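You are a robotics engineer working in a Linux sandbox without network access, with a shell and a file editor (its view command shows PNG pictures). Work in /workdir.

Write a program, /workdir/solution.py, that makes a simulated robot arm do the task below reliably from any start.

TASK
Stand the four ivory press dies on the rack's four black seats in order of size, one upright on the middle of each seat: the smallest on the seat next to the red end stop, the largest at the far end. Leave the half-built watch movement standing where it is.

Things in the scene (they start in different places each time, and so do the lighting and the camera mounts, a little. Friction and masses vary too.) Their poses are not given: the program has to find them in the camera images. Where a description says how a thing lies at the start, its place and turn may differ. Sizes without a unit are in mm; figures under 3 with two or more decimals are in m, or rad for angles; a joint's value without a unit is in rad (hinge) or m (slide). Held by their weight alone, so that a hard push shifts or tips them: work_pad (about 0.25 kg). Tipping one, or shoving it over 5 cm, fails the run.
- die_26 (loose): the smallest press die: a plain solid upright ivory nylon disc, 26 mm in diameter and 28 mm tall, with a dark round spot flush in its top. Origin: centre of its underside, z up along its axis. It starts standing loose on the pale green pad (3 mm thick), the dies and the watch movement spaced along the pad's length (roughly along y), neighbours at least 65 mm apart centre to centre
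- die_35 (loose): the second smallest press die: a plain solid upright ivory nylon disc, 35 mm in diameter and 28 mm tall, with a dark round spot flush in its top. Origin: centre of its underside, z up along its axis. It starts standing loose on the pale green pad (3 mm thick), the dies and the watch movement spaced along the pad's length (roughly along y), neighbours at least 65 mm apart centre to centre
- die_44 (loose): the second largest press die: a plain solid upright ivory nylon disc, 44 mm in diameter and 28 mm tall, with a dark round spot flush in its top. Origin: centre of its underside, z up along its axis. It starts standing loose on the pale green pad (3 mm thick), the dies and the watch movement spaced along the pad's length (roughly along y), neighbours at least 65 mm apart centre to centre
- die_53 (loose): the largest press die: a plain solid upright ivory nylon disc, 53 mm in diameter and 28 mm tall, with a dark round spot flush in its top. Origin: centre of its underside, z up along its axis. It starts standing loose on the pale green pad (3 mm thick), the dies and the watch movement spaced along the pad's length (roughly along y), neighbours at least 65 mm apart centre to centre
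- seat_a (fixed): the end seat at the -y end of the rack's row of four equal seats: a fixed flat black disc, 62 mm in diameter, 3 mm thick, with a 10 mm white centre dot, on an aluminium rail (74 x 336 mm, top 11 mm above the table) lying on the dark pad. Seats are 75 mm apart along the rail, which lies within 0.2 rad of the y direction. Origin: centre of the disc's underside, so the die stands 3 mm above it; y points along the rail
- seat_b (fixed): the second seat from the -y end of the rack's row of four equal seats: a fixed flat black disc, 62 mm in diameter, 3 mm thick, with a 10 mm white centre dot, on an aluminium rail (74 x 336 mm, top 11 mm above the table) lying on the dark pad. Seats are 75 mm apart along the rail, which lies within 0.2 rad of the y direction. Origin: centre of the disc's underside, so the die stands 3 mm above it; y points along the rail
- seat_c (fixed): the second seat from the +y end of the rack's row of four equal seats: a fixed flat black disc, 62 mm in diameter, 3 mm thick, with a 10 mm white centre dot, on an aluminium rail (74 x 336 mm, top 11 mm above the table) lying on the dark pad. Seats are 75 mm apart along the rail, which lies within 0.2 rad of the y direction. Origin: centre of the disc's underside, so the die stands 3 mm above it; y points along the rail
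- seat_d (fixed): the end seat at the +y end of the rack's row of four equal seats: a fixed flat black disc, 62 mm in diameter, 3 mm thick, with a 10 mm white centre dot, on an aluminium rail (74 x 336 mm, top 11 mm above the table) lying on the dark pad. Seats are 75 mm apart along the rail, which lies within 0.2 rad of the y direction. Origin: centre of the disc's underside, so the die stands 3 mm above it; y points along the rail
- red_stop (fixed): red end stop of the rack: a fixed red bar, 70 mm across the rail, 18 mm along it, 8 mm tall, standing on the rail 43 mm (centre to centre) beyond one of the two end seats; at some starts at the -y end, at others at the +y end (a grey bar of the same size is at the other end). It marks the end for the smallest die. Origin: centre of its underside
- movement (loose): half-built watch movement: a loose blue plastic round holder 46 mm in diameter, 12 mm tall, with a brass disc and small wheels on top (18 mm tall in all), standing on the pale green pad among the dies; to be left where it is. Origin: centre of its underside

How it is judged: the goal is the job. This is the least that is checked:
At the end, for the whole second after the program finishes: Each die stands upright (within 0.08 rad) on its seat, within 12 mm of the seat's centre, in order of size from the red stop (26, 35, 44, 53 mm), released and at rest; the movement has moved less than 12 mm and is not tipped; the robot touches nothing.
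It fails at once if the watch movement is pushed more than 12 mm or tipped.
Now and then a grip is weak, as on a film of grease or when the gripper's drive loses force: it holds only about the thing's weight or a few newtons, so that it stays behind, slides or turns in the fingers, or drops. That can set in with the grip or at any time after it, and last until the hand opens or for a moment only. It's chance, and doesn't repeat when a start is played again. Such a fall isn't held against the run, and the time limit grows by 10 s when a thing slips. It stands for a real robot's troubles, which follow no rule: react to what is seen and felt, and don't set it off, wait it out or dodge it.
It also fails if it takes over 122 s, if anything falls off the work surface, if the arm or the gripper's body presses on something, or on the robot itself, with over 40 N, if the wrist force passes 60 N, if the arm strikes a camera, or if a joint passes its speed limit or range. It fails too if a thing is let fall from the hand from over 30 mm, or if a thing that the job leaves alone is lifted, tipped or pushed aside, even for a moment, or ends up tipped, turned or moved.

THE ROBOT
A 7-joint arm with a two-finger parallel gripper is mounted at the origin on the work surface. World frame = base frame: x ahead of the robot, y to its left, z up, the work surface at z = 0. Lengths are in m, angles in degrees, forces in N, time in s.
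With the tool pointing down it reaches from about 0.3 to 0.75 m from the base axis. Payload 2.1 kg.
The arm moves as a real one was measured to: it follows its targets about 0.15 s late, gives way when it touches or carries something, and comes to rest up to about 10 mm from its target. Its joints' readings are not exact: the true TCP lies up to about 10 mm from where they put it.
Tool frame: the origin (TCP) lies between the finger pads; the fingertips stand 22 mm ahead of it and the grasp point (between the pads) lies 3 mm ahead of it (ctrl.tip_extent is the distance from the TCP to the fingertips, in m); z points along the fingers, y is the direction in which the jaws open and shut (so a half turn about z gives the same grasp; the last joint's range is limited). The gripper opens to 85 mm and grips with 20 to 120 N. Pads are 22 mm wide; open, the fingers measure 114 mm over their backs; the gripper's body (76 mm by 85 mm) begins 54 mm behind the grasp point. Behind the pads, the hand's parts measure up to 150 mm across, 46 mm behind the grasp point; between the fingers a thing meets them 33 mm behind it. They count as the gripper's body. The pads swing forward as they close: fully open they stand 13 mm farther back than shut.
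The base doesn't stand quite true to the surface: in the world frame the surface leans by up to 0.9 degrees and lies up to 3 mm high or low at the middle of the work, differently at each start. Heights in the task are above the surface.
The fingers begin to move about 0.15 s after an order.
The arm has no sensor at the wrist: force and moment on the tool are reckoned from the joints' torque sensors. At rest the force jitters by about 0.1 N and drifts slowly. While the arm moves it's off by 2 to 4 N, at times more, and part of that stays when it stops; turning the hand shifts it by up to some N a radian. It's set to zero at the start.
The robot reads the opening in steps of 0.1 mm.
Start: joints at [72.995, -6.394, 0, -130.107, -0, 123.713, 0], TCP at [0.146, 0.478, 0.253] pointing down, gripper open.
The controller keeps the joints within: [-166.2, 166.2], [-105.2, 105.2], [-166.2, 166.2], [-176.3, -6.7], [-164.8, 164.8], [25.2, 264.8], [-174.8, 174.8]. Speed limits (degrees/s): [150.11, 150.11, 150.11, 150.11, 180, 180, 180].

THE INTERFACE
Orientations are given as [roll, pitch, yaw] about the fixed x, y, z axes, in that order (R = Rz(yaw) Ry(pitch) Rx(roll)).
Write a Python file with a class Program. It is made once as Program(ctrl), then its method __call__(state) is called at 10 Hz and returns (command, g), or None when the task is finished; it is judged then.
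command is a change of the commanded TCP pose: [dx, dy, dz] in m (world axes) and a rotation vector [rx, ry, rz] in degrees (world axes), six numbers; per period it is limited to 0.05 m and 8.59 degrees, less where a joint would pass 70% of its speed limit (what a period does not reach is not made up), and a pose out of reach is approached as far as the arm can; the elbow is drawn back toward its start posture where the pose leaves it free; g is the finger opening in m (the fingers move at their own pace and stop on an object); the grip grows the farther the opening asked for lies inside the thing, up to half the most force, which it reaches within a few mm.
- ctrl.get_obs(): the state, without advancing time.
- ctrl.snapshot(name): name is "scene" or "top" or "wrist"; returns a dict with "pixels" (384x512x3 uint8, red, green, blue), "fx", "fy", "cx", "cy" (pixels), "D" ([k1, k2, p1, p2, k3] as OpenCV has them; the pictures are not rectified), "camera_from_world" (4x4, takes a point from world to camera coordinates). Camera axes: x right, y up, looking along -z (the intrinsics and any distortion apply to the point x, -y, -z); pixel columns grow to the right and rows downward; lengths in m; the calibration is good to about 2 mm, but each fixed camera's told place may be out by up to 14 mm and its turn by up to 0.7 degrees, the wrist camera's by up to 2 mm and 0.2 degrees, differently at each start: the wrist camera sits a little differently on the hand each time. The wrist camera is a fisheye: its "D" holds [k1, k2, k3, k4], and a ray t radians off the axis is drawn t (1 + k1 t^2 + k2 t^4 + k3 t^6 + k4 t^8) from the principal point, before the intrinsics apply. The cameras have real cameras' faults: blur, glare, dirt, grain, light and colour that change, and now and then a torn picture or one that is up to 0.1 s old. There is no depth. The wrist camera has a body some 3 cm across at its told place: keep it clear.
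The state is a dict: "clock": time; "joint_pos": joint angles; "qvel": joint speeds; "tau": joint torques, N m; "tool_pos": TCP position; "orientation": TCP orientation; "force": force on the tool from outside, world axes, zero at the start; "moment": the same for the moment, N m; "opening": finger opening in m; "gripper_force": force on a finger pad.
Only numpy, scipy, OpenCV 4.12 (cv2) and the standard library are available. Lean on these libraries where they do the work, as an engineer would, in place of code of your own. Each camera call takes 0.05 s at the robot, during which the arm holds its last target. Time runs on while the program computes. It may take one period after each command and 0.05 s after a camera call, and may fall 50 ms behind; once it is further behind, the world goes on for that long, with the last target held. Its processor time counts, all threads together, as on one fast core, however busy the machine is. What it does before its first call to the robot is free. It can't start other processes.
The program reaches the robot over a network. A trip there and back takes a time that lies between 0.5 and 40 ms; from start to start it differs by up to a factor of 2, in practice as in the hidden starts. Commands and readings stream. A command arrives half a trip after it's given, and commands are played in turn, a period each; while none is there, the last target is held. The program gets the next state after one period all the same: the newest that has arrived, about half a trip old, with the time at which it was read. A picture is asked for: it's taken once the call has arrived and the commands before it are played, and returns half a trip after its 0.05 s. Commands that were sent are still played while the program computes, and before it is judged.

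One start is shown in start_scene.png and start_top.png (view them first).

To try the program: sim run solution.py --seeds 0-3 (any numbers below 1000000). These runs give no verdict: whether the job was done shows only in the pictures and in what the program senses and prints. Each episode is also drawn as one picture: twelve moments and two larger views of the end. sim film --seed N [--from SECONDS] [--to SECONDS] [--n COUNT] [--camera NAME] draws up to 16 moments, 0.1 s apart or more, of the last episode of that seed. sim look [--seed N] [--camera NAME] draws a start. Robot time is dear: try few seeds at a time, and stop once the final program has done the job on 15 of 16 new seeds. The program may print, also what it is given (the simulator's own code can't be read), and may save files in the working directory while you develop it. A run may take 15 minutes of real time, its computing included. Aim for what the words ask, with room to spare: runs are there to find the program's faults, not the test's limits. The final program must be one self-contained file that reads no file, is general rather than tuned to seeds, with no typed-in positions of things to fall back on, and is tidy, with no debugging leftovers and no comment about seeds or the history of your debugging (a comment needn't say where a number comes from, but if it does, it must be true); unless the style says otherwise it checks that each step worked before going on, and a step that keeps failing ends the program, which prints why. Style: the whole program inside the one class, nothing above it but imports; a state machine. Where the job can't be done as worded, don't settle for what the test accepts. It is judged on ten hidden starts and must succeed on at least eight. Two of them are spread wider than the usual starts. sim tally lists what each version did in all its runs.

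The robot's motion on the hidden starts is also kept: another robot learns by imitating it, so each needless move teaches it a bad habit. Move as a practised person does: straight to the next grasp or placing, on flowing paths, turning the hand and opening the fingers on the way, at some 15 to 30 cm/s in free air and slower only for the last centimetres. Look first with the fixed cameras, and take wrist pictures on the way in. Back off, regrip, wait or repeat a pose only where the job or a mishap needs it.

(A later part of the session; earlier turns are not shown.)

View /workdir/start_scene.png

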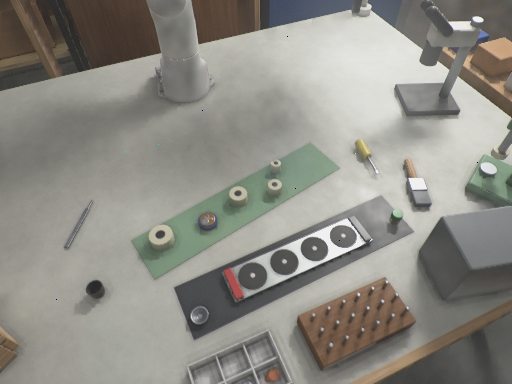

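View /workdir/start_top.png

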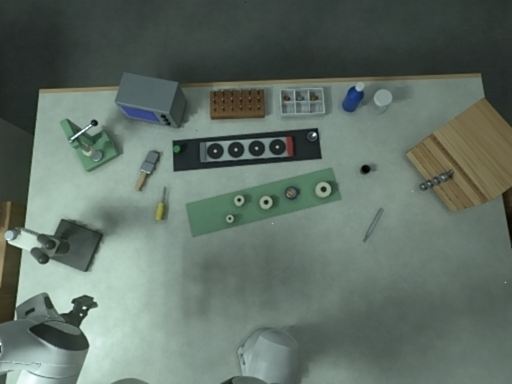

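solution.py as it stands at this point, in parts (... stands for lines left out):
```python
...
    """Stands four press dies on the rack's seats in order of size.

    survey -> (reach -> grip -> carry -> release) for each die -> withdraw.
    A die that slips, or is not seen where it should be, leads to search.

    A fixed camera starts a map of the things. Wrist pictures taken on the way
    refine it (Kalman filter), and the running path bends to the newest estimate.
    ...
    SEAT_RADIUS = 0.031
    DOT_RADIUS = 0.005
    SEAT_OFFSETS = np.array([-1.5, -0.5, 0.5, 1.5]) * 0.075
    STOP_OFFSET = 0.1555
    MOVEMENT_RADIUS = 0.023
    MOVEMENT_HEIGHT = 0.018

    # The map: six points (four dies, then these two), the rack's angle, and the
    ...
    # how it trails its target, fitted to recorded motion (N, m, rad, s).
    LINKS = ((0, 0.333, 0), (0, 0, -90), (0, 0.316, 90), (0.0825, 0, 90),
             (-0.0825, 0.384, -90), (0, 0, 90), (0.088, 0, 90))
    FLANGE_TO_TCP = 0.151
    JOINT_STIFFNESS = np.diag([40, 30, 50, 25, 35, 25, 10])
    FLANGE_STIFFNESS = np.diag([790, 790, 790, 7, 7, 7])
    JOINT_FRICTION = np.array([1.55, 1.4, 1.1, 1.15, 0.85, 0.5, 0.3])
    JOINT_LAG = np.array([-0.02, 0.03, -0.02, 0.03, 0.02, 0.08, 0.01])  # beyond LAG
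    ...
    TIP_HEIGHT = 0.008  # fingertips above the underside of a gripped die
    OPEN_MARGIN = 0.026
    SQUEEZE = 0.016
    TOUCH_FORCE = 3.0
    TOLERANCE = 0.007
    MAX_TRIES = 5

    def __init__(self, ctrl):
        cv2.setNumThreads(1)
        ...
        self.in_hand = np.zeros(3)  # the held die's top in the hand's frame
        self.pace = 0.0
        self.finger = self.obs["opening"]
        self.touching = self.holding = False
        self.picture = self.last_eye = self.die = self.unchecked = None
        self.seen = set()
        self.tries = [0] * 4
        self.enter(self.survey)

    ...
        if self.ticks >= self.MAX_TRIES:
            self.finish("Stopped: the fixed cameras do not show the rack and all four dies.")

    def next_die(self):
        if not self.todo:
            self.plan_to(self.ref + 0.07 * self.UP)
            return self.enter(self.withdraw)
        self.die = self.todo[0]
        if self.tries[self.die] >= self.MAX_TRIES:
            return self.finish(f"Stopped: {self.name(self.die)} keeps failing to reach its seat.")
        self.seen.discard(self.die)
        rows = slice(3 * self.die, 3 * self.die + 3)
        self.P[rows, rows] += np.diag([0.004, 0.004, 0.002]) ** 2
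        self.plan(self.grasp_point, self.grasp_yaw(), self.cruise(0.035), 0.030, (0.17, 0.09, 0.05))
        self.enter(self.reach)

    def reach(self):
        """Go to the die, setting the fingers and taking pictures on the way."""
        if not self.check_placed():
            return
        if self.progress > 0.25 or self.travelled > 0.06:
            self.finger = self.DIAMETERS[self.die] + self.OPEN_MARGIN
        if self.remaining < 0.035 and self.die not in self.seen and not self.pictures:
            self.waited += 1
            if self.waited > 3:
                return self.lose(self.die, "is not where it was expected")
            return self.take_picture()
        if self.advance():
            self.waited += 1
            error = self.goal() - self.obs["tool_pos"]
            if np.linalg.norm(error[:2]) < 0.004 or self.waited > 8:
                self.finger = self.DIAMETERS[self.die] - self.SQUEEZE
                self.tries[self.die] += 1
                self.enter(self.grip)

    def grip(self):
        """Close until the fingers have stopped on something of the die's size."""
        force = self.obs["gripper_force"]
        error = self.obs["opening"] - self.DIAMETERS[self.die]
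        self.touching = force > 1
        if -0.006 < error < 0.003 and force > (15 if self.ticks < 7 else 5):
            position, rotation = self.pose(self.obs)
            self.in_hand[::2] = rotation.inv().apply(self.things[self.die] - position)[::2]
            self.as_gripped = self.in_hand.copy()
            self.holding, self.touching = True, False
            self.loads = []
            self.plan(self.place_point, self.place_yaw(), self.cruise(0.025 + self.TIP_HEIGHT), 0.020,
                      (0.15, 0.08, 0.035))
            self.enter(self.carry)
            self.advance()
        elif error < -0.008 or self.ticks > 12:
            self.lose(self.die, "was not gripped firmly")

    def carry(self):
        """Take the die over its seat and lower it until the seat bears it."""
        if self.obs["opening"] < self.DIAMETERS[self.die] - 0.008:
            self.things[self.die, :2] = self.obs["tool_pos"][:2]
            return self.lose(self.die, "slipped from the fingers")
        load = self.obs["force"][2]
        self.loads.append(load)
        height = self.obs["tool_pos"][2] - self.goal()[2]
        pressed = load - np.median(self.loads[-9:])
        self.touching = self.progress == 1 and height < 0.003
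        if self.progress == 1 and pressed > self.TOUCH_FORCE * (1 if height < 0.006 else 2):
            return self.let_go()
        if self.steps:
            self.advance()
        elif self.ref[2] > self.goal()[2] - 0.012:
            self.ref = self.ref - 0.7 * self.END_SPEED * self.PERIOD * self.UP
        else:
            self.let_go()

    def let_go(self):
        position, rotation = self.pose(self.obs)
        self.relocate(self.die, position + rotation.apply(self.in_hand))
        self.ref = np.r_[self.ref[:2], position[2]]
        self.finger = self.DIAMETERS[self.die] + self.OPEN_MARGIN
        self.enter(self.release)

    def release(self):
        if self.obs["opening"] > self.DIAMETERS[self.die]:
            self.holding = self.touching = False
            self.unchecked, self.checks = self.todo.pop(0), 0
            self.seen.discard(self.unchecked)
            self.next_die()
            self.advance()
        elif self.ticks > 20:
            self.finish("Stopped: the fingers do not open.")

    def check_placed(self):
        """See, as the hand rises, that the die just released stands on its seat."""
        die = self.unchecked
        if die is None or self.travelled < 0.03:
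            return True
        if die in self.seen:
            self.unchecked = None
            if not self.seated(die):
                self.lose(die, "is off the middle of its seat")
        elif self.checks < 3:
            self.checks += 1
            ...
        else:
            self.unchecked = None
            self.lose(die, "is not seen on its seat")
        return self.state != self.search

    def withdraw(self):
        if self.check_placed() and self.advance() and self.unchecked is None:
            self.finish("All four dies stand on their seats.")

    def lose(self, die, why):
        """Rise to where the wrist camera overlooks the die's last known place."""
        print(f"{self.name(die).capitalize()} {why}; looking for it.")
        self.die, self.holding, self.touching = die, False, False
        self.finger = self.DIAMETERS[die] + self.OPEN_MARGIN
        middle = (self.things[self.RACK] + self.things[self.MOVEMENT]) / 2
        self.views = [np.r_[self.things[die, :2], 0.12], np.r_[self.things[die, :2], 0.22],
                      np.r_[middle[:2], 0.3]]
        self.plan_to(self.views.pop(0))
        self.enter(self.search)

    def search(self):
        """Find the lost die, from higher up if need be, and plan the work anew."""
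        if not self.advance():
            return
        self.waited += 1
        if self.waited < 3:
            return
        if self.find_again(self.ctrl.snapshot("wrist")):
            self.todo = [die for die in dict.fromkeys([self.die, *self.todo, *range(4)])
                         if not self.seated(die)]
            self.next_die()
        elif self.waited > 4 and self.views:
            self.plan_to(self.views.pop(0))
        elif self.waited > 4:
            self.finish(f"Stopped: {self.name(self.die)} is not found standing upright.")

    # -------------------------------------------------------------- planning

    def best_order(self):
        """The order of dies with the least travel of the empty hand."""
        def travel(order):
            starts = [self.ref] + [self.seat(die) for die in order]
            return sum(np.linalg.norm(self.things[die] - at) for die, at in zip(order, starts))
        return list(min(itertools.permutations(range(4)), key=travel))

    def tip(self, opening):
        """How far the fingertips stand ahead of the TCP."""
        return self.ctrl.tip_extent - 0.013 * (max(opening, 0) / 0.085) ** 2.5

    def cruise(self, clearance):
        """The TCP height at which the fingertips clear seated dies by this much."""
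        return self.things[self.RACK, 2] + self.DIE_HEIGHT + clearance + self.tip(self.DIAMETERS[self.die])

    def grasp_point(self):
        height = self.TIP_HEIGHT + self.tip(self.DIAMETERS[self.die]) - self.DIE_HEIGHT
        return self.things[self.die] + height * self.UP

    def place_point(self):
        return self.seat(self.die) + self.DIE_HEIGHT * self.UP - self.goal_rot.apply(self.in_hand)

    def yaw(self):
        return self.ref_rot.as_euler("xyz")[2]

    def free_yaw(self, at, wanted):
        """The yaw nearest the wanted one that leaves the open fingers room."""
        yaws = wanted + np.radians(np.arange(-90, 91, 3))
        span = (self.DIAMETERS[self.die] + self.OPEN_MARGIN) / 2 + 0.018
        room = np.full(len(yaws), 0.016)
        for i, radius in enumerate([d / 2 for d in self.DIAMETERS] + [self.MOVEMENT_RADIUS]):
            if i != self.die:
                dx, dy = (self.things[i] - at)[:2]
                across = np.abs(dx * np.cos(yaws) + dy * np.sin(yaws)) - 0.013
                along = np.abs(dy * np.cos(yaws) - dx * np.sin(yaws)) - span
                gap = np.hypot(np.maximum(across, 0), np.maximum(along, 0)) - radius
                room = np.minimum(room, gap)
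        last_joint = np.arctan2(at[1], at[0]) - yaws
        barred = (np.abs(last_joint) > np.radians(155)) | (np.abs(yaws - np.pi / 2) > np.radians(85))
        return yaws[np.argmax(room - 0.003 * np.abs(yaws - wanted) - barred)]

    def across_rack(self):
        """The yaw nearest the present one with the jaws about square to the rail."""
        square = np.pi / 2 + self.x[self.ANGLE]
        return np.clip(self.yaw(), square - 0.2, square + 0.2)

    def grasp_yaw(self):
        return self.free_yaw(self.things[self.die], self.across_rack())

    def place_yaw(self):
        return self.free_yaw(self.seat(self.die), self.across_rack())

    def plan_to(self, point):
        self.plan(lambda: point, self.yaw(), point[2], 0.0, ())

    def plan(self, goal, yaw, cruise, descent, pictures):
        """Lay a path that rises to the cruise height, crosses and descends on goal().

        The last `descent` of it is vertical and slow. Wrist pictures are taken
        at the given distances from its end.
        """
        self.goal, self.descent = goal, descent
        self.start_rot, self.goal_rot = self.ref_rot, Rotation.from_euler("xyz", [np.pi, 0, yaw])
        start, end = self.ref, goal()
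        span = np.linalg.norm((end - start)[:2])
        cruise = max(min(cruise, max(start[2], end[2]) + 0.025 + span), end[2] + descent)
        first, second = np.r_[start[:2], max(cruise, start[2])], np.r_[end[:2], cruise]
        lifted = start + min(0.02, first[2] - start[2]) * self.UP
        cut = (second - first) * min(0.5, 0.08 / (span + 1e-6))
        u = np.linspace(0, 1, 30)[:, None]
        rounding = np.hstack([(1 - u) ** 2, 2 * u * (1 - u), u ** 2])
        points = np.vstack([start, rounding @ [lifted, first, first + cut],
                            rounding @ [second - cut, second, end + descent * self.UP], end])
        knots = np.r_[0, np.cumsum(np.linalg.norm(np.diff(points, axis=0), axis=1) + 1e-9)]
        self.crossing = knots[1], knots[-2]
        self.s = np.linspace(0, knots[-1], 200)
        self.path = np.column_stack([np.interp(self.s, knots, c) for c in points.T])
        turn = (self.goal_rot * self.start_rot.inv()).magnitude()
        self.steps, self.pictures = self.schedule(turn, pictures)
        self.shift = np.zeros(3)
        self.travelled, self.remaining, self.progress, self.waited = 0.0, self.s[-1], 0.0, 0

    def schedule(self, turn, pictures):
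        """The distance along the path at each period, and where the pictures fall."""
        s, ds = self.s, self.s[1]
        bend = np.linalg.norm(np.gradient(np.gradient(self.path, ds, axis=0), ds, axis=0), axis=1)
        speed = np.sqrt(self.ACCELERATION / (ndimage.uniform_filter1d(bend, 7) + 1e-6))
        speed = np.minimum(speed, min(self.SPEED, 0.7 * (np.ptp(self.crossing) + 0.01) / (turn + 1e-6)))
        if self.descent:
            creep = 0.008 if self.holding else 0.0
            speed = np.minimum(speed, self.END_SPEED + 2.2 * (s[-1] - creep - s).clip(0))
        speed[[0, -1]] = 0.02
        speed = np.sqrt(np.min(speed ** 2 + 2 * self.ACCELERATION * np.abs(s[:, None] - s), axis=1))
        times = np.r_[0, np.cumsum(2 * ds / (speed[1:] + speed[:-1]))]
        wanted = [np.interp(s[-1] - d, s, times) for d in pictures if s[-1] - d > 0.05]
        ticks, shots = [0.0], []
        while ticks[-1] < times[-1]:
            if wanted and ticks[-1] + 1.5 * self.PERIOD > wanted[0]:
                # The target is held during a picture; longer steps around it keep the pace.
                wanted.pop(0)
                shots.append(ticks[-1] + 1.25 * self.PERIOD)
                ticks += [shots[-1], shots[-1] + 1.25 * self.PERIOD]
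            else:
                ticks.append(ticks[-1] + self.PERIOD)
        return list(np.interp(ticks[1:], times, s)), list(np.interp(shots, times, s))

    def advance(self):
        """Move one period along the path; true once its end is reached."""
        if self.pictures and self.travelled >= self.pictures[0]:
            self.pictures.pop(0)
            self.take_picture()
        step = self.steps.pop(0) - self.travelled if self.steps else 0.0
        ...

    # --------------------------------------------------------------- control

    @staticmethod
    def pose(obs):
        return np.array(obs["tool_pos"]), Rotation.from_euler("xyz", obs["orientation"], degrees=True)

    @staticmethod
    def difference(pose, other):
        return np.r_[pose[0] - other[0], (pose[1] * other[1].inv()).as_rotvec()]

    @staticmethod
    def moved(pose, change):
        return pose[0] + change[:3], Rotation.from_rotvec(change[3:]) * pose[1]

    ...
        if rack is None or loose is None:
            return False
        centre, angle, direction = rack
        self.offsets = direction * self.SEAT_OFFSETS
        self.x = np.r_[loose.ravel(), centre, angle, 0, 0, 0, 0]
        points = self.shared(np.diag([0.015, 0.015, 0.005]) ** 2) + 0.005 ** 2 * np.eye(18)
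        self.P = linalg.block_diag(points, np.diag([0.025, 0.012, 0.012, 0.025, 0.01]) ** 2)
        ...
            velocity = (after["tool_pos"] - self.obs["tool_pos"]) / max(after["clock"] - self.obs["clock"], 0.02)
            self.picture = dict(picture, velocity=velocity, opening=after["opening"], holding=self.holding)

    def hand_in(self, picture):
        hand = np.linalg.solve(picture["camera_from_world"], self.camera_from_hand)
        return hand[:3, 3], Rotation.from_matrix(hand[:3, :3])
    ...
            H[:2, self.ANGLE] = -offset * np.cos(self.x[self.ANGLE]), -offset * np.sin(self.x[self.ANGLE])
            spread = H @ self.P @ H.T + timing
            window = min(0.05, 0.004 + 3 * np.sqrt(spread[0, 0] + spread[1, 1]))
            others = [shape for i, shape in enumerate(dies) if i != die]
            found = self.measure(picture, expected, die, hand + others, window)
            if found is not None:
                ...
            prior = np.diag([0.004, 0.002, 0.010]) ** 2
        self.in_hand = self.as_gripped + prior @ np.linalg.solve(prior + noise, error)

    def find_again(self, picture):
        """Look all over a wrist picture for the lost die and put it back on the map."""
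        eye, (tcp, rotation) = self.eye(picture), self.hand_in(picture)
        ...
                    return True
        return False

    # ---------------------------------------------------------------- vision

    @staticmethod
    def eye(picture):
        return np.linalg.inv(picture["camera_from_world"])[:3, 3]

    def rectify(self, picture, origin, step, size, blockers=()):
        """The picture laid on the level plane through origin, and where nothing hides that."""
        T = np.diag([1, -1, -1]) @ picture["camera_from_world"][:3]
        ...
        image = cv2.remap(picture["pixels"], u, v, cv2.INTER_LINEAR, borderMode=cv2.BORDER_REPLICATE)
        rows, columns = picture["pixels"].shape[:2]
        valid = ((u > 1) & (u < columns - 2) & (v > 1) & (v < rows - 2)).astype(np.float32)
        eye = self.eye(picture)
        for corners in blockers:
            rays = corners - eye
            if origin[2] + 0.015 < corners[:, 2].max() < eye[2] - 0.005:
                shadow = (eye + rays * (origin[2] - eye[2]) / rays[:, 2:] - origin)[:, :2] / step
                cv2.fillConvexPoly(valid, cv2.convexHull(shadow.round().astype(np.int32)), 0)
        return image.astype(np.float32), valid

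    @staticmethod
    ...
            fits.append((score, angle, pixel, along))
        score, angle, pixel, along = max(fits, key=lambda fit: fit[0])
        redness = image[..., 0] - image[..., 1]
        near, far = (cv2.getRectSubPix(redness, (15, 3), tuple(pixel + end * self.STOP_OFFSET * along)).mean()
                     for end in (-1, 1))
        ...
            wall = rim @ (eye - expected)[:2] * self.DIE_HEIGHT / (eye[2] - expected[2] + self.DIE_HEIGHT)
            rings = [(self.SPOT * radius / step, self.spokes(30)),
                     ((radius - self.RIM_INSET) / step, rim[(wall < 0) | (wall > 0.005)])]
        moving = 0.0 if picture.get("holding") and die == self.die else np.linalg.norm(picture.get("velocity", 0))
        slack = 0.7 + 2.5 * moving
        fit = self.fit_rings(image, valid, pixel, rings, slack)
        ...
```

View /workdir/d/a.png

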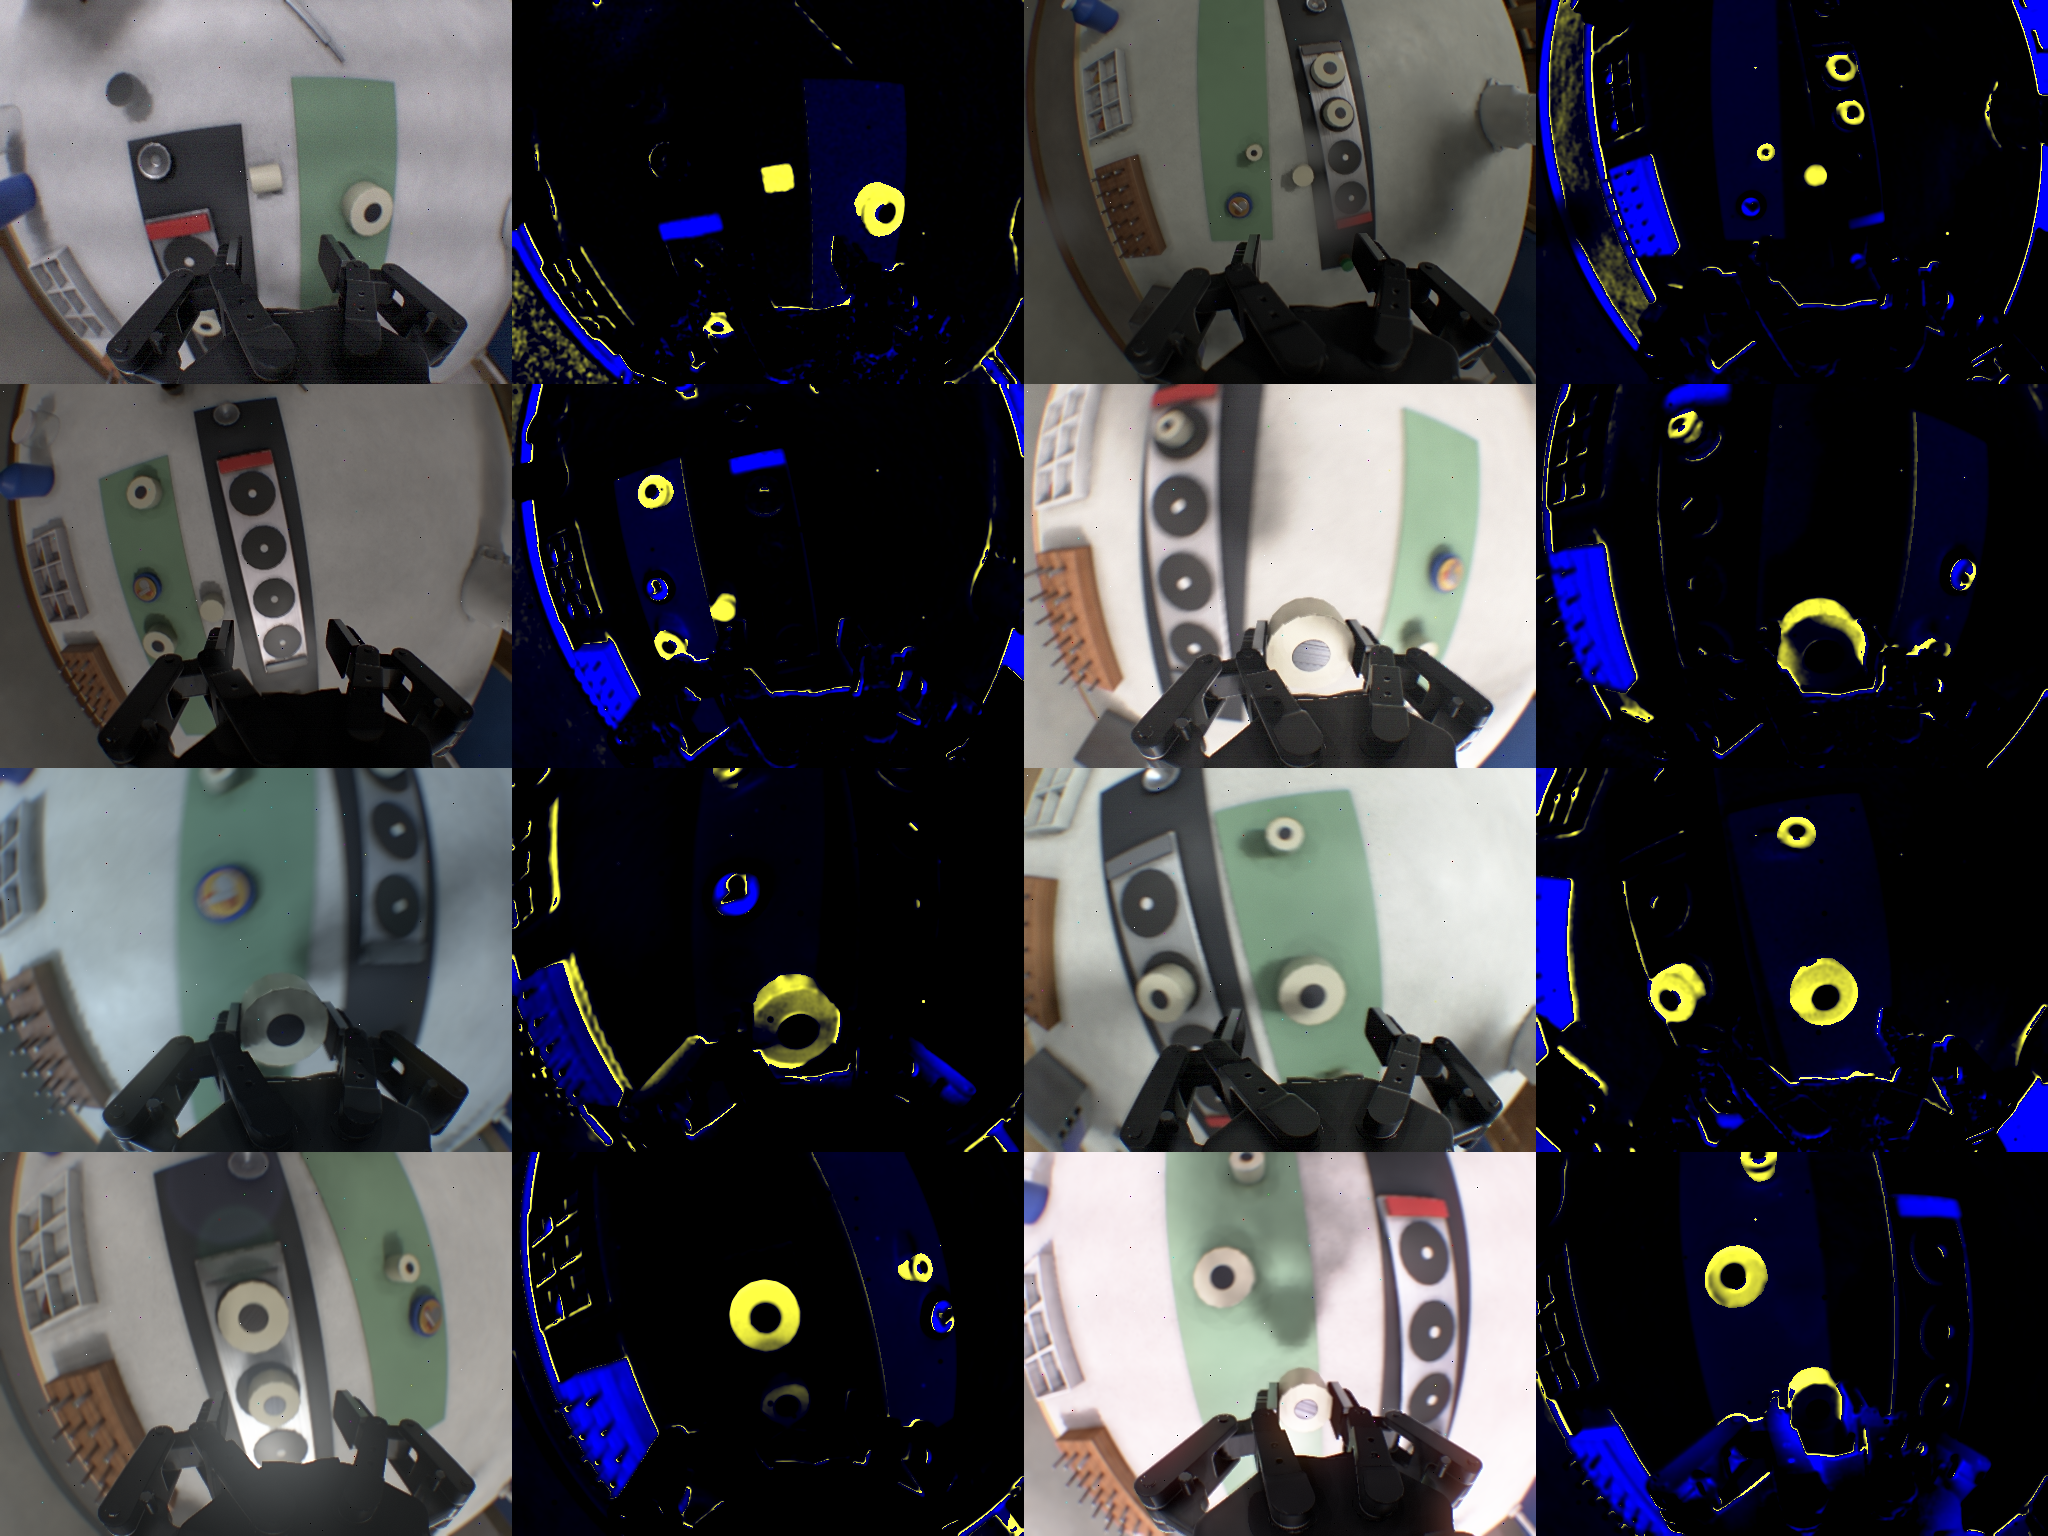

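```bash
cd /workdir; cp solution.py d/v7.py; python3 - <<'E'
s=open('solution.py').read()
def rep(a,b):
    global s
    assert s.count(a)==1,(s.count(a),a)
    s=s.replace(a,b)
def block(a,b,new):
    global s
    i=s.index(a);j=s.index(b,i);s=s[:i]+new+s[j:]
rep('''    A die that slips, or is not seen where it should be, leads to search.
''','''    A die that slips, or is not seen where it should be, leads to search. If it
    has fallen over, inspect finds how it lies, and the same four states turn it
    toward upright, a quarter turn at most, onto a free place of the pad.
''')
rep("    MAX_TRIES = 5\n","    MAX_TRIES = 7\n")
block("        self.touching = self.holding = False\n        self.picture","        self.seen = set()","""        self.touching = self.holding = False
        self.picture = self.last_eye = self.die = self.unchecked = None
        self.turn = 0.0  # how far the present grasp is to turn a fallen die
""")
block("    def next_die(self):","    def check_placed",'''    def next_die(self):
        if not self.todo:
            self.plan_to(self.ref + 0.07 * self.UP)
            return self.enter(self.withdraw)
        self.die, self.turn = self.todo[0], 0.0
        self.seen.discard(self.die)
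        rows = slice(3 * self.die, 3 * self.die + 3)
        self.P[rows, rows] += np.diag([0.004, 0.004, 0.002]) ** 2
        rotation = self.upright_hand(self.grasp_point())
        self.plan(self.grasp_point, rotation, self.cruise(0.035), 0.030, (0.17, 0.09, 0.05))
        self.enter(self.reach)

    def reach(self):
        """Go to the die, setting the fingers and taking pictures on the way."""
        if not self.check_placed():
            return
        if self.progress > 0.25 or self.travelled > 0.06:
            self.finger = self.DIAMETERS[self.die] + self.OPEN_MARGIN
        if self.remaining < 0.035 and self.die not in self.seen and not self.pictures:
            self.waited += 1
            if self.waited > 3:
                return self.lose(self.die, "is not where it was expected")
            return self.take_picture()
        error = self.obs["tool_pos"] - self.goal()
        if self.pressed() > 2.5 * self.TOUCH_FORCE and self.progress == 1:
            if error[2] > 0.008:
                return self.lose(self.die, "could not be reached")
            self.ref = self.obs["tool_pos"] + 0.004 * self.UP
            return self.close()
        if self.advance():
            self.waited += 1
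            if np.linalg.norm(error[:2]) < 0.004 or self.waited > 8:
                self.close()

    def close(self):
        self.finger = self.DIAMETERS[self.die] - self.SQUEEZE
        self.enter(self.grip)

    def grip(self):
        """Close until the fingers press on something of the die's size."""
        force = self.obs["gripper_force"]
        error = self.obs["opening"] - self.DIAMETERS[self.die]
        self.touching = force > 1
        if -0.006 < error < 0.003 and force > (15 if self.ticks < 7 else 5):
            self.holding, self.touching = True, False
            if self.turn:
                self.plan_turned_place()
            else:
                self.plan_seating()
            self.enter(self.carry)
            self.advance()
        elif error < -0.008 or self.ticks > 12:
            self.lose(self.die, "was not gripped firmly")

    def carry(self):
        """Take the die over its place and lower it until it is borne."""
        if self.obs["opening"] < self.DIAMETERS[self.die] - 0.008:
            self.things[self.die, :2] = self.obs["tool_pos"][:2]
            return self.lose(self.die, "slipped from the fingers")
        height = self.obs["tool_pos"][2] - self.goal()[2]
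        self.touching = self.progress == 1 and height < 0.003
        if self.pressed() > self.TOUCH_FORCE * (1 if height < 0.006 else 2) and self.progress == 1:
            self.let_go()
        elif self.steps:
            self.advance()
        elif self.ref[2] > self.goal()[2] - 0.012:
            self.ref = self.ref - 0.7 * self.END_SPEED * self.PERIOD * self.UP
        else:
            self.let_go()

    def pressed(self):
        """The upward force on the hand beyond that of the last second."""
        self.loads.append(self.obs["force"][2])
        return self.loads[-1] - np.median(self.loads[-9:])

    def let_go(self):
        position, rotation = self.pose(self.obs)
        self.relocate(self.die, position + rotation.apply(self.in_hand))
        self.ref = np.r_[self.ref[:2], position[2]]
        self.finger = self.DIAMETERS[self.die] + self.OPEN_MARGIN
        self.enter(self.release)

    def release(self):
        if self.obs["opening"] > self.DIAMETERS[self.die]:
            self.holding = self.touching = False
            if self.turn:
                return self.lose(self.die, "has been turned")
            self.unchecked, self.checks = self.todo.pop(0), 0
            self.seen.discard(self.unchecked)
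            self.next_die()
            self.advance()
        elif self.ticks > 20:
            self.finish("Stopped: the fingers do not open.")

''')
rep("        return self.state != self.search\n","        return self.state in (self.reach, self.withdraw)\n")
block("    def lose(self","    # -------------------------------------------------------------- planning",'''    def lose(self, die, why):
        """Rise to where the wrist camera overlooks the die's last known place."""
        self.die, self.holding, self.touching = die, False, False
        self.tries[die] += 1
        if self.tries[die] >= self.MAX_TRIES:
            return self.finish(f"Stopped after {self.MAX_TRIES} tries: {self.name(die)} {why}.")
        print(f"{self.name(die).capitalize()} {why}; looking for it.")
        self.finger = self.DIAMETERS[die] + self.OPEN_MARGIN
        middle = (self.things[self.RACK] + self.homes.mean(axis=0)) / 2
        self.views = [self.view(self.things[die], 0.015, 0, 0.13), self.view(self.things[die], 0.08, 0, 0.24),
                      self.view(middle, 0.15, 0, 0.32)]
        self.plan_to(self.views.pop(0))
        self.enter(self.search)

    def at_view(self):
        """Go on toward a viewpoint; true once the hand has come to rest there."""
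        self.waited += self.advance()
        return self.waited >= 3

    def search(self):
        """Find the lost die, from higher up if need be."""
        if not self.at_view():
            return
        picture = self.still_picture()
        blob = self.find_ivory(picture)
        if any(self.find_upright(picture, at) for at in (self.things[self.die], blob) if at is not None):
            self.resume()
        elif blob is not None:
            self.things[self.die], self.stills = blob, []
            self.views = [self.view(blob, ahead, aside, 0.16)
                          for ahead, aside in ((0.08, 0.11), (-0.07, 0), (0.08, -0.11))]
            self.plan_to(self.views.pop(0))
            self.enter(self.inspect)
        elif self.views:
            self.plan_to(self.views.pop(0))
        else:
            self.finish(f"Stopped: {self.name(self.die)} is nowhere to be seen.")

    def resume(self):
        self.todo = [die for die in dict.fromkeys([self.die, *self.todo, *range(4)]) if not self.seated(die)]
        self.next_die()

    def inspect(self):
        """See from three sides how the fallen die lies."""
        if not self.at_view():
            return
        self.stills.append(self.still_picture())
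        if self.views:
            return self.plan_to(self.views.pop(0))
        centre, axis = self.fit_fallen(self.stills)
        tilt = np.arccos(axis[2])
        if tilt < np.radians(15):
            self.relocate(self.die, centre + axis * self.DIE_HEIGHT / 2)
            self.resume()
        elif self.plan_turning_grasp(centre, tilt, np.arctan2(axis[1], axis[0])):
            self.enter(self.reach)
        else:
            self.finish(f"Stopped: {self.name(self.die)} has fallen over where the hand cannot turn it.")

''')
block("    def place_point(self):","    def plan(self",'''    def place_point(self):
        return self.seat(self.die) + self.DIE_HEIGHT * self.UP - self.goal_rot.apply(self.in_hand)

    def yaw(self):
        return self.ref_rot.as_euler("xyz")[2]

    @staticmethod
    def hand(yaw, lean=0.0):
        """The hand pointing down; a positive lean raises the camera's side."""
        return Rotation.from_euler("xyz", [np.pi, lean, yaw])

    def view(self, point, ahead, aside, height):
        """A place for the TCP over a point, shifted along the hand's axes and kept within reach."""
        xy = (point + self.hand(self.yaw()).apply([ahead, aside, 0]))[:2]
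        radius = np.linalg.norm(xy)
        return np.r_[xy * np.clip(radius, 0.33, 0.72) / radius, height]

    def crowding(self, tcp, rotation):
        """How much room the open hand lacks at this pose; 1 or more if the arm cannot take it."""
        corners = np.array(self.hand_shapes(tcp, rotation, self.DIAMETERS[self.die] + self.OPEN_MARGIN))
        camera = tcp + rotation.apply(np.linalg.inv(self.camera_from_hand)[:3, 3]) - 0.02 * self.UP
        points = np.vstack([((corners[:, :, None] + corners[:, None]) / 2).reshape(-1, 3), camera])
        radii = [diameter / 2 for diameter in self.DIAMETERS] + [self.MOVEMENT_RADIUS]
        gaps = [(np.linalg.norm((points - top)[:, :2], axis=1) - radius, points[:, 2] - top[2])
                for i, (top, radius) in enumerate(zip(self.things, radii)) if i != self.die]
        on_rack = Rotation.from_euler("z", -self.x[self.ANGLE]).apply(points - self.things[self.RACK])
        gaps.append(((np.abs(on_rack[:, :2]) - self.RAIL_SIZE / 2).max(axis=1), on_rack[:, 2] + 0.008))
        lack = sum(max(0, 0.016 - np.maximum(beside, above).min()) for beside, above in gaps)
        wrist = tcp - rotation.apply([0, 0, self.WRIST_TO_TCP])
        last_joint = np.arctan2(tcp[1], tcp[0]) - rotation.as_euler("xyz")[2]
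        return lack + (not 0.24 < np.linalg.norm(wrist[:2]) < 0.78 or not -2.6 < last_joint < 0.8)

    def upright_hand(self, tcp):
        """The hand square to the rail, or turned as little from that as gives the fingers room."""
        square = np.pi / 2 + self.x[self.ANGLE]
        wanted = np.clip(self.yaw(), square - 0.2, square + 0.2)
        turn = min(np.radians(np.arange(-90, 91, 10)),
                   key=lambda turn: self.crowding(tcp, self.hand(wanted + turn)) + 0.003 * abs(turn))
        return self.hand(wanted + turn)

    def plan_seating(self):
        position, rotation = self.pose(self.obs)
        self.in_hand[::2] = rotation.inv().apply(self.things[self.die] - position)[::2]
        self.as_gripped = self.in_hand.copy()
        if not self.tries[self.die]:
            self.homes[self.die] = self.things[self.die]
        rotation = self.upright_hand(self.place_point())
        self.plan(self.place_point, rotation, self.cruise(0.025 + self.TIP_HEIGHT), 0.020, (0.15, 0.08, 0.035))

    def plan_turning_grasp(self, centre, tilt, heading):
        """Plan to grip a fallen die with the hand leaning toward its spot by half the turn to come."""
        diameter = self.DIAMETERS[self.die]
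        self.turn = min(tilt if tilt < np.radians(125) else tilt - np.pi / 2, np.pi / 2)
        self.tilt_after = tilt - self.turn
        # Grip so far from the fingertips that the pads' lowest corner clears the surface.
        lean = self.turn / 2
        depth = (min(diameter, self.DIE_HEIGHT) / 2 - 0.0045 - 0.011 * np.sin(lean)) / np.cos(lean)
        self.in_hand[::2] = 0, self.tip(diameter) - depth
        options = []
        for towards in np.radians(np.arange(0, 360, 15)) if tilt > np.radians(160) else [heading]:
            for side, yaw in ((1, towards), (-1, towards + np.pi)):
                rotation = self.hand(yaw, side * lean + self.LEAN_OFFSET)
                tcp = centre - rotation.apply(self.in_hand)
                cost = self.crowding(tcp, rotation) + 0.003 * (rotation * self.ref_rot.inv()).magnitude()
                options.append((cost, side, tcp, rotation))
        cost, self.side, tcp, rotation = min(options, key=lambda option: option[0])
        self.seen.add(self.die)
        self.plan(lambda: tcp, rotation, self.cruise(0.035), 0.035, ())
        return cost < 1

    def plan_turned_place(self):
        """Plan to set the die down, turned, at the roomiest of the dies' first places."""
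        height = (self.DIAMETERS[self.die] * np.sin(self.tilt_after)
                  + self.DIE_HEIGHT * abs(np.cos(self.tilt_after))) / 2
        others = np.delete(self.things[:self.RACK], self.die, axis=0)
        options = []
        for home, yaw in itertools.product(self.homes, np.radians(np.arange(0, 151, 15))):
            centre = home + (height - self.DIE_HEIGHT) * self.UP
            # Both leans need room, as the die may need a second turn.
            rotations = [self.hand(yaw, side * self.turn / 2 + self.LEAN_OFFSET) for side in (-self.side, self.side)]
            poses = [(centre - rotation.apply(self.in_hand), rotation) for rotation in rotations]
            cost = sum(self.crowding(*pose) for pose in poses) + 0.003 * abs(yaw - self.yaw())
            cost += max(0, 0.08 - np.linalg.norm((others - home)[:, :2], axis=1).min())
            options.append((cost + 0.01 * np.linalg.norm(home - self.ref), *poses[0]))
        _, tcp, rotation = min(options, key=lambda option: option[0])
        self.plan(lambda: tcp, rotation, self.cruise(0.035), 0.020, ())

    def plan_to(self, point):
        self.plan(lambda: point, self.hand(self.yaw()), point[2], 0.0, ())

''')
rep("def plan(self, goal, yaw, cruise","def plan(self, goal, rotation, cruise")
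rep('self.ref_rot, Rotation.from_euler("xyz", [np.pi, 0, yaw])','self.ref_rot, rotation')
rep("        self.shift = np.zeros(3)\n","        self.shift, self.loads = np.zeros(3), []\n")
rep("    FLANGE_TO_TCP = 0.151\n","    FLANGE_TO_TCP = 0.151\n    WRIST_TO_TCP = 0.258\n")
rep("    STOP_OFFSET","    RAIL_SIZE = np.array([0.074, 0.336])\n    STOP_OFFSET") if False else None
rep("    STOP_OFFSET = 0.1555\n","    STOP_OFFSET = 0.1555\n    RAIL_SIZE = np.array([0.074, 0.336])\n")
rep("    TOUCH_FORCE = 3.0\n","    LEAN_OFFSET = np.radians(4)  # keeps the camera higher when the hand leans its way\n    TOUCH_FORCE = 3.0\n")
rep("        self.offsets = direction * self.SEAT_OFFSETS\n","        self.offsets, self.homes = direction * self.SEAT_OFFSETS, loose[:4]\n")
rep("    def hand_in(self",'''    def still_picture(self):
        return dict(self.ctrl.snapshot("wrist"), velocity=np.zeros(3), opening=self.obs["opening"], holding=False)

    def hand_in(self''')
block("    def find_again","    # ---------------------------------------------------------------- vision",'''    def as_seen(self, picture, points, sign=1):
        """Where points of the map appear, given the hand's error of orientation (or the reverse)."""
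        return points + sign * np.cross(self.x[self.TWIST], points - self.hand_in(picture)[0])

    def clutter(self, picture):
        """Points around the hand and around every loose thing but the present die."""
        radii = [diameter / 2 for diameter in self.DIAMETERS] + [self.MOVEMENT_RADIUS]
        things = [self.cylinder(self.as_seen(picture, top), radius + 0.004)
                  for i, (top, radius) in enumerate(zip(self.things, radii)) if i != self.die]
        return self.hand_shapes(*self.hand_in(picture), picture["opening"]) + things

    def find_upright(self, picture, near):
        """Put the lost die back on the map if it stands upright near this point."""
        level = self.things[self.RACK, 2] + self.DIE_HEIGHT - self.SEAT_TOP / 2
        expected, window = np.r_[near[:2], level], 0.02
        for _ in range(2):
            found = self.measure(picture, expected, self.die, self.clutter(picture), window)
            if found is None:
                return False
            expected, window = found[0], 0.004
        if abs(expected[2] - level) > 0.018 or np.sqrt(found[1][2, 2]) > 0.04 * (self.eye(picture)[2] - level):
            return False
        self.relocate(self.die, self.as_seen(picture, expected, -1))
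        return True

    def ivory_around(self, picture, centre, half, step):
        """The ivoryness, brightness and validity of a level square, and its origin."""
        origin, size = centre - [half, half, 0], int(2 * half / step)
        image, valid = self.rectify(picture, origin, step, (size, size), self.clutter(picture))
        sample = np.log(picture["pixels"][:240:4, ::4].reshape(-1, 3) + 4.0)
        table = np.median(sample[sample.sum(axis=1) >= np.median(sample.sum(axis=1))], axis=0)
        red, green, blue = cv2.split(np.log(cv2.GaussianBlur(image, (0, 0), 1) + 4) - table.astype(np.float32))
        yellow = (red + green) / 2 - blue
        ivory = np.clip((yellow - 0.03) / 0.05, 0, 1) * (yellow < 0.45) * (np.abs(green - red - 0.02) < 0.1)
        ivory *= valid * (green > -1.6)
        for operation, width in ((cv2.MORPH_OPEN, 0.005), (cv2.MORPH_CLOSE, 0.55 * self.DIAMETERS[self.die])):
            kernel = cv2.getStructuringElement(cv2.MORPH_ELLIPSE, (int(width / step) | 1,) * 2)
            ivory = cv2.morphologyEx(ivory, operation, kernel)
        return ivory, image[..., 0], valid, origin

    def find_ivory(self, picture):
        """The middle of an ivory patch that is as large as the lost die and no other thing, or None."""
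        eye, step, level = self.eye(picture), 0.002, self.things[self.RACK, 2] + 0.005
        ivory, _, _, origin = self.ivory_around(picture, np.r_[eye[:2], level], eye[2] - level, step)
        width = int(0.8 * min(self.DIAMETERS[self.die], self.DIE_HEIGHT) / step)
        filled = cv2.blur(ivory, (width, width))
        _, best, _, pixel = cv2.minMaxLoc(filled)
        if best < 0.6:
            return None
        labels, _ = ndimage.label(filled > 0.7 * best)
        row, column = ndimage.center_of_mass(labels == labels[pixel[::-1]])
        return self.as_seen(picture, origin + step * np.array([column, row, 0]), -1)

    def fit_fallen(self, pictures):
        """The centre and the axis (toward the spot) of the die whose outline fits the pictures."""
        step, guess, radius = 0.001, self.things[self.die], self.DIAMETERS[self.die] / 2
        views = []
        for picture in pictures:
            seen = self.as_seen(picture, guess)
            ivory, brightness, valid, origin = self.ivory_around(picture, seen, 0.06, step)
            shift = seen - guess
            views.append(((2 * ivory - 1) * valid, brightness, self.eye(picture) - shift, origin - shift))
        circle = np.c_[self.spokes(20), np.zeros(20)]
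        ends = np.vstack([radius * circle + side * self.DIE_HEIGHT / 2 * self.UP for side in (-1, 1)])

        def pose(p):
            return guess + 0.01 * p[:3], Rotation.from_euler("yz", p[3:] / 2)

        def misfit(p):
            centre, rotation = pose(p)
            points, total = centre + rotation.apply(ends), 0.0
            for evidence, _, eye, origin in views:
                outline = cv2.convexHull((16 * self.shadow(points, eye, origin, step)).astype(np.int32))
                mask = cv2.fillConvexPoly(np.zeros(evidence.shape, np.uint8), outline, 255, cv2.LINE_AA, 4)
                total -= np.vdot(evidence, mask)
            return total

        starts = [np.zeros(5)] + [np.array([0, 0, 0, np.pi, k * np.pi / 2]) for k in range(4)]
        fits = [optimize.minimize(misfit, start, method="Nelder-Mead",
                                  options={"initial_simplex": start + 0.6 * np.eye(6, 5), "maxfev": 220})
                for start in starts]
        centre, rotation = pose(min(fits, key=lambda fit: fit.fun).x)
        axis, spotted = rotation.apply(self.UP), 0.0
        for _, brightness, eye, origin in views:
            # The face turned to the camera is the top if its middle is darker than the rest.
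            facing = axis @ (eye - centre) / np.linalg.norm(eye - centre)
            face = centre + np.sign(facing) * axis * self.DIE_HEIGHT / 2
            middle, around = (ndimage.map_coordinates(
                brightness, self.shadow(face + rotation.apply(part * radius * circle), eye, origin, step).T[::-1],
                order=1, mode="nearest") for part in (0.2, 0.7))
            contrast = 1 - np.percentile(middle, 25) / (np.median(around) + 1)
            spotted += facing ** 3 * (min(contrast, 0.3) - 0.12)
        return centre, axis if spotted > 0 else -axis

''')
block("        eye = self.eye(picture)\n        for corners in blockers","        return image.astype",'''        eye = self.eye(picture)
        for corners in blockers:
            if origin[2] + lowest < corners[:, 2].max() < eye[2] - 0.005:
                outline = cv2.convexHull(self.shadow(corners, eye, origin, step).round().astype(np.int32))
                cv2.fillConvexPoly(valid, outline, 0)
''')
rep("origin[2] + lowest < corners[:, 2].max() <","corners[:, 2].max() <")
rep("    def rectify(self",'''    @staticmethod
    def shadow(points, eye, origin, step):
        """The pixels at which points appear in a picture rectified on the plane through origin."""
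        rays = points - eye
        return (eye + rays * (origin[2] - eye[2]) / rays[:, 2:] - origin)[:, :2] / step

    def rectify(self''')
rep("others = [shape for i, shape in enumerate(dies) if i != die]","others = [shape for i, shape in enumerate(dies) if i != die and tops[i, 2] > point[2] + 0.015]")
rep('''picture.get("holding") and die == self.die else np.linalg.norm(picture.get("velocity", 0))''','''picture["holding"] and die == self.die else np.linalg.norm(picture["velocity"])''')
open('solution.py','w').write(s)
s=open('devtail.py').read()
s=s.replace("    def lose(","""    def fit_fallen(s,p):
        c,a=super().fit_fallen(p); print('   fallen',(c*1e3).round(1),a.round(2),'rack z %.1f'%(s.x[17]*1e3)); s.L.setdefault('fallen',[]).append((p,s.x.copy(),s.die,c,a)); return c,a
    def lose(""")
open('devtail.py','w').write(s)
E
cat > ft.py <<'E'
import pickle,glob,numpy as np,time
from solution import Program
np.set_printoptions(precision=2,suppress=True)
for f,ii in (('be31',(-9,-6,-3)),('0b5b',(-17-3,-14-3,-1)),('11f3',(-9,-6,-3))):
    L=pickle.load(open(glob.glob('d/r%s*'%f)[0],'rb'));S=L['snaps']
    class C:
        tip_extent=.022
        def get_obs(s): return S[1][2]
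        def snapshot(s,n): return S[0 if n=='top' else 1][1]
    p=Program(C());t=time.process_time();p.survey();print(time.process_time()-t)
    t=time.process_time();p.upright_hand(p.grasp_point());print('upright',time.process_time()-t)
    P=[]
    for i in ii:
        k=[k for k in L['ticks'] if k['st']['clock']<S[i][2]['clock']][-1];p.x=k['x'].copy();p.die=k['die']
        pic=dict(S[i][1],velocity=np.zeros(3),opening=S[i][2]['opening'],holding=False);P.append(pic)
        t=time.process_time();b=p.find_ivory(pic);print(S[i][3],b is not None and b*1e3,[p.find_upright(pic,a) for a in (p.things[p.die],b) if a is not None],time.process_time()-t)
    p.things[p.die]=b;t=time.process_time();c,a=p.fit_fallen(P);print(c*1e3,a,p.x[17],time.process_time()-t)
    print(p.plan_turning_grasp(c,np.arccos(a[2]),np.arctan2(a[1],a[0])),p.goal()*1e3,p.goal_rot.as_euler('xyz',degrees=True));t=time.process_time();p.plan_turned_place();print(p.goal()*1e3,p.goal_rot.as_euler('xyz',degrees=True),time.process_time()-t)
E
OMP_NUM_THREADS=1 python3 ft.py
```

```text
0.26508026399999995
upright 0.0036259229999999754
search [ 523.88 -246.34   22.9 ] [False, False] 0.031962924000000004
search [ 522.45 -248.39   22.85] [False, False] 0.02952492200000001
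search [ 948.65 -369.98   15.22] [False, False] 0.03248422500000003
[ 972.68 -430.23   39.58] [ 0.98 -0.12 -0.13] 0.018286460080666523 0.06977520300000006
False [ 987.89 -432.1    52.9 ] [180.    49.    -7.02]
[494.55 153.13  33.89] [180. -41.  75.] 0.018101713999999935
0.268824776
upright 0.003565362999999877
search [520.23  73.19  21.82] [False, False] 0.030824844000000073
search [517.63  73.28  21.93] [False, False] 0.03296707499999996
search [517.68  73.43  21.01] [False, True] 0.04528353399999996
[518.6   73.04  20.8 ] [-0.1   0.09 -0.99] 0.015819409878881745 0.07991989100000008
True [508.36  70.3   34.82] [-180.    -37.09   15.  ]
[642.   -43.55  32.91] [180.    45.09  90.  ] 0.016919252999999967
0.25560291599999996
upright 0.003483423000000041
search False [False] 0.014502530999999985
search [576.84 -76.71  24.51] [False, False] 0.027723421999999998
search [575.5  -75.69  25.02] [False, False] 0.0352339869999998
[575.89 -74.62  22.81] [-0. -0. -1.] 0.019625394250017233 0.07765003100000012
True [565.61 -80.56  36.52] [-180.   -40.9   30. ]
[664.   181.67  32.42] [180.   48.9  90. ] 0.01896913499999986
```

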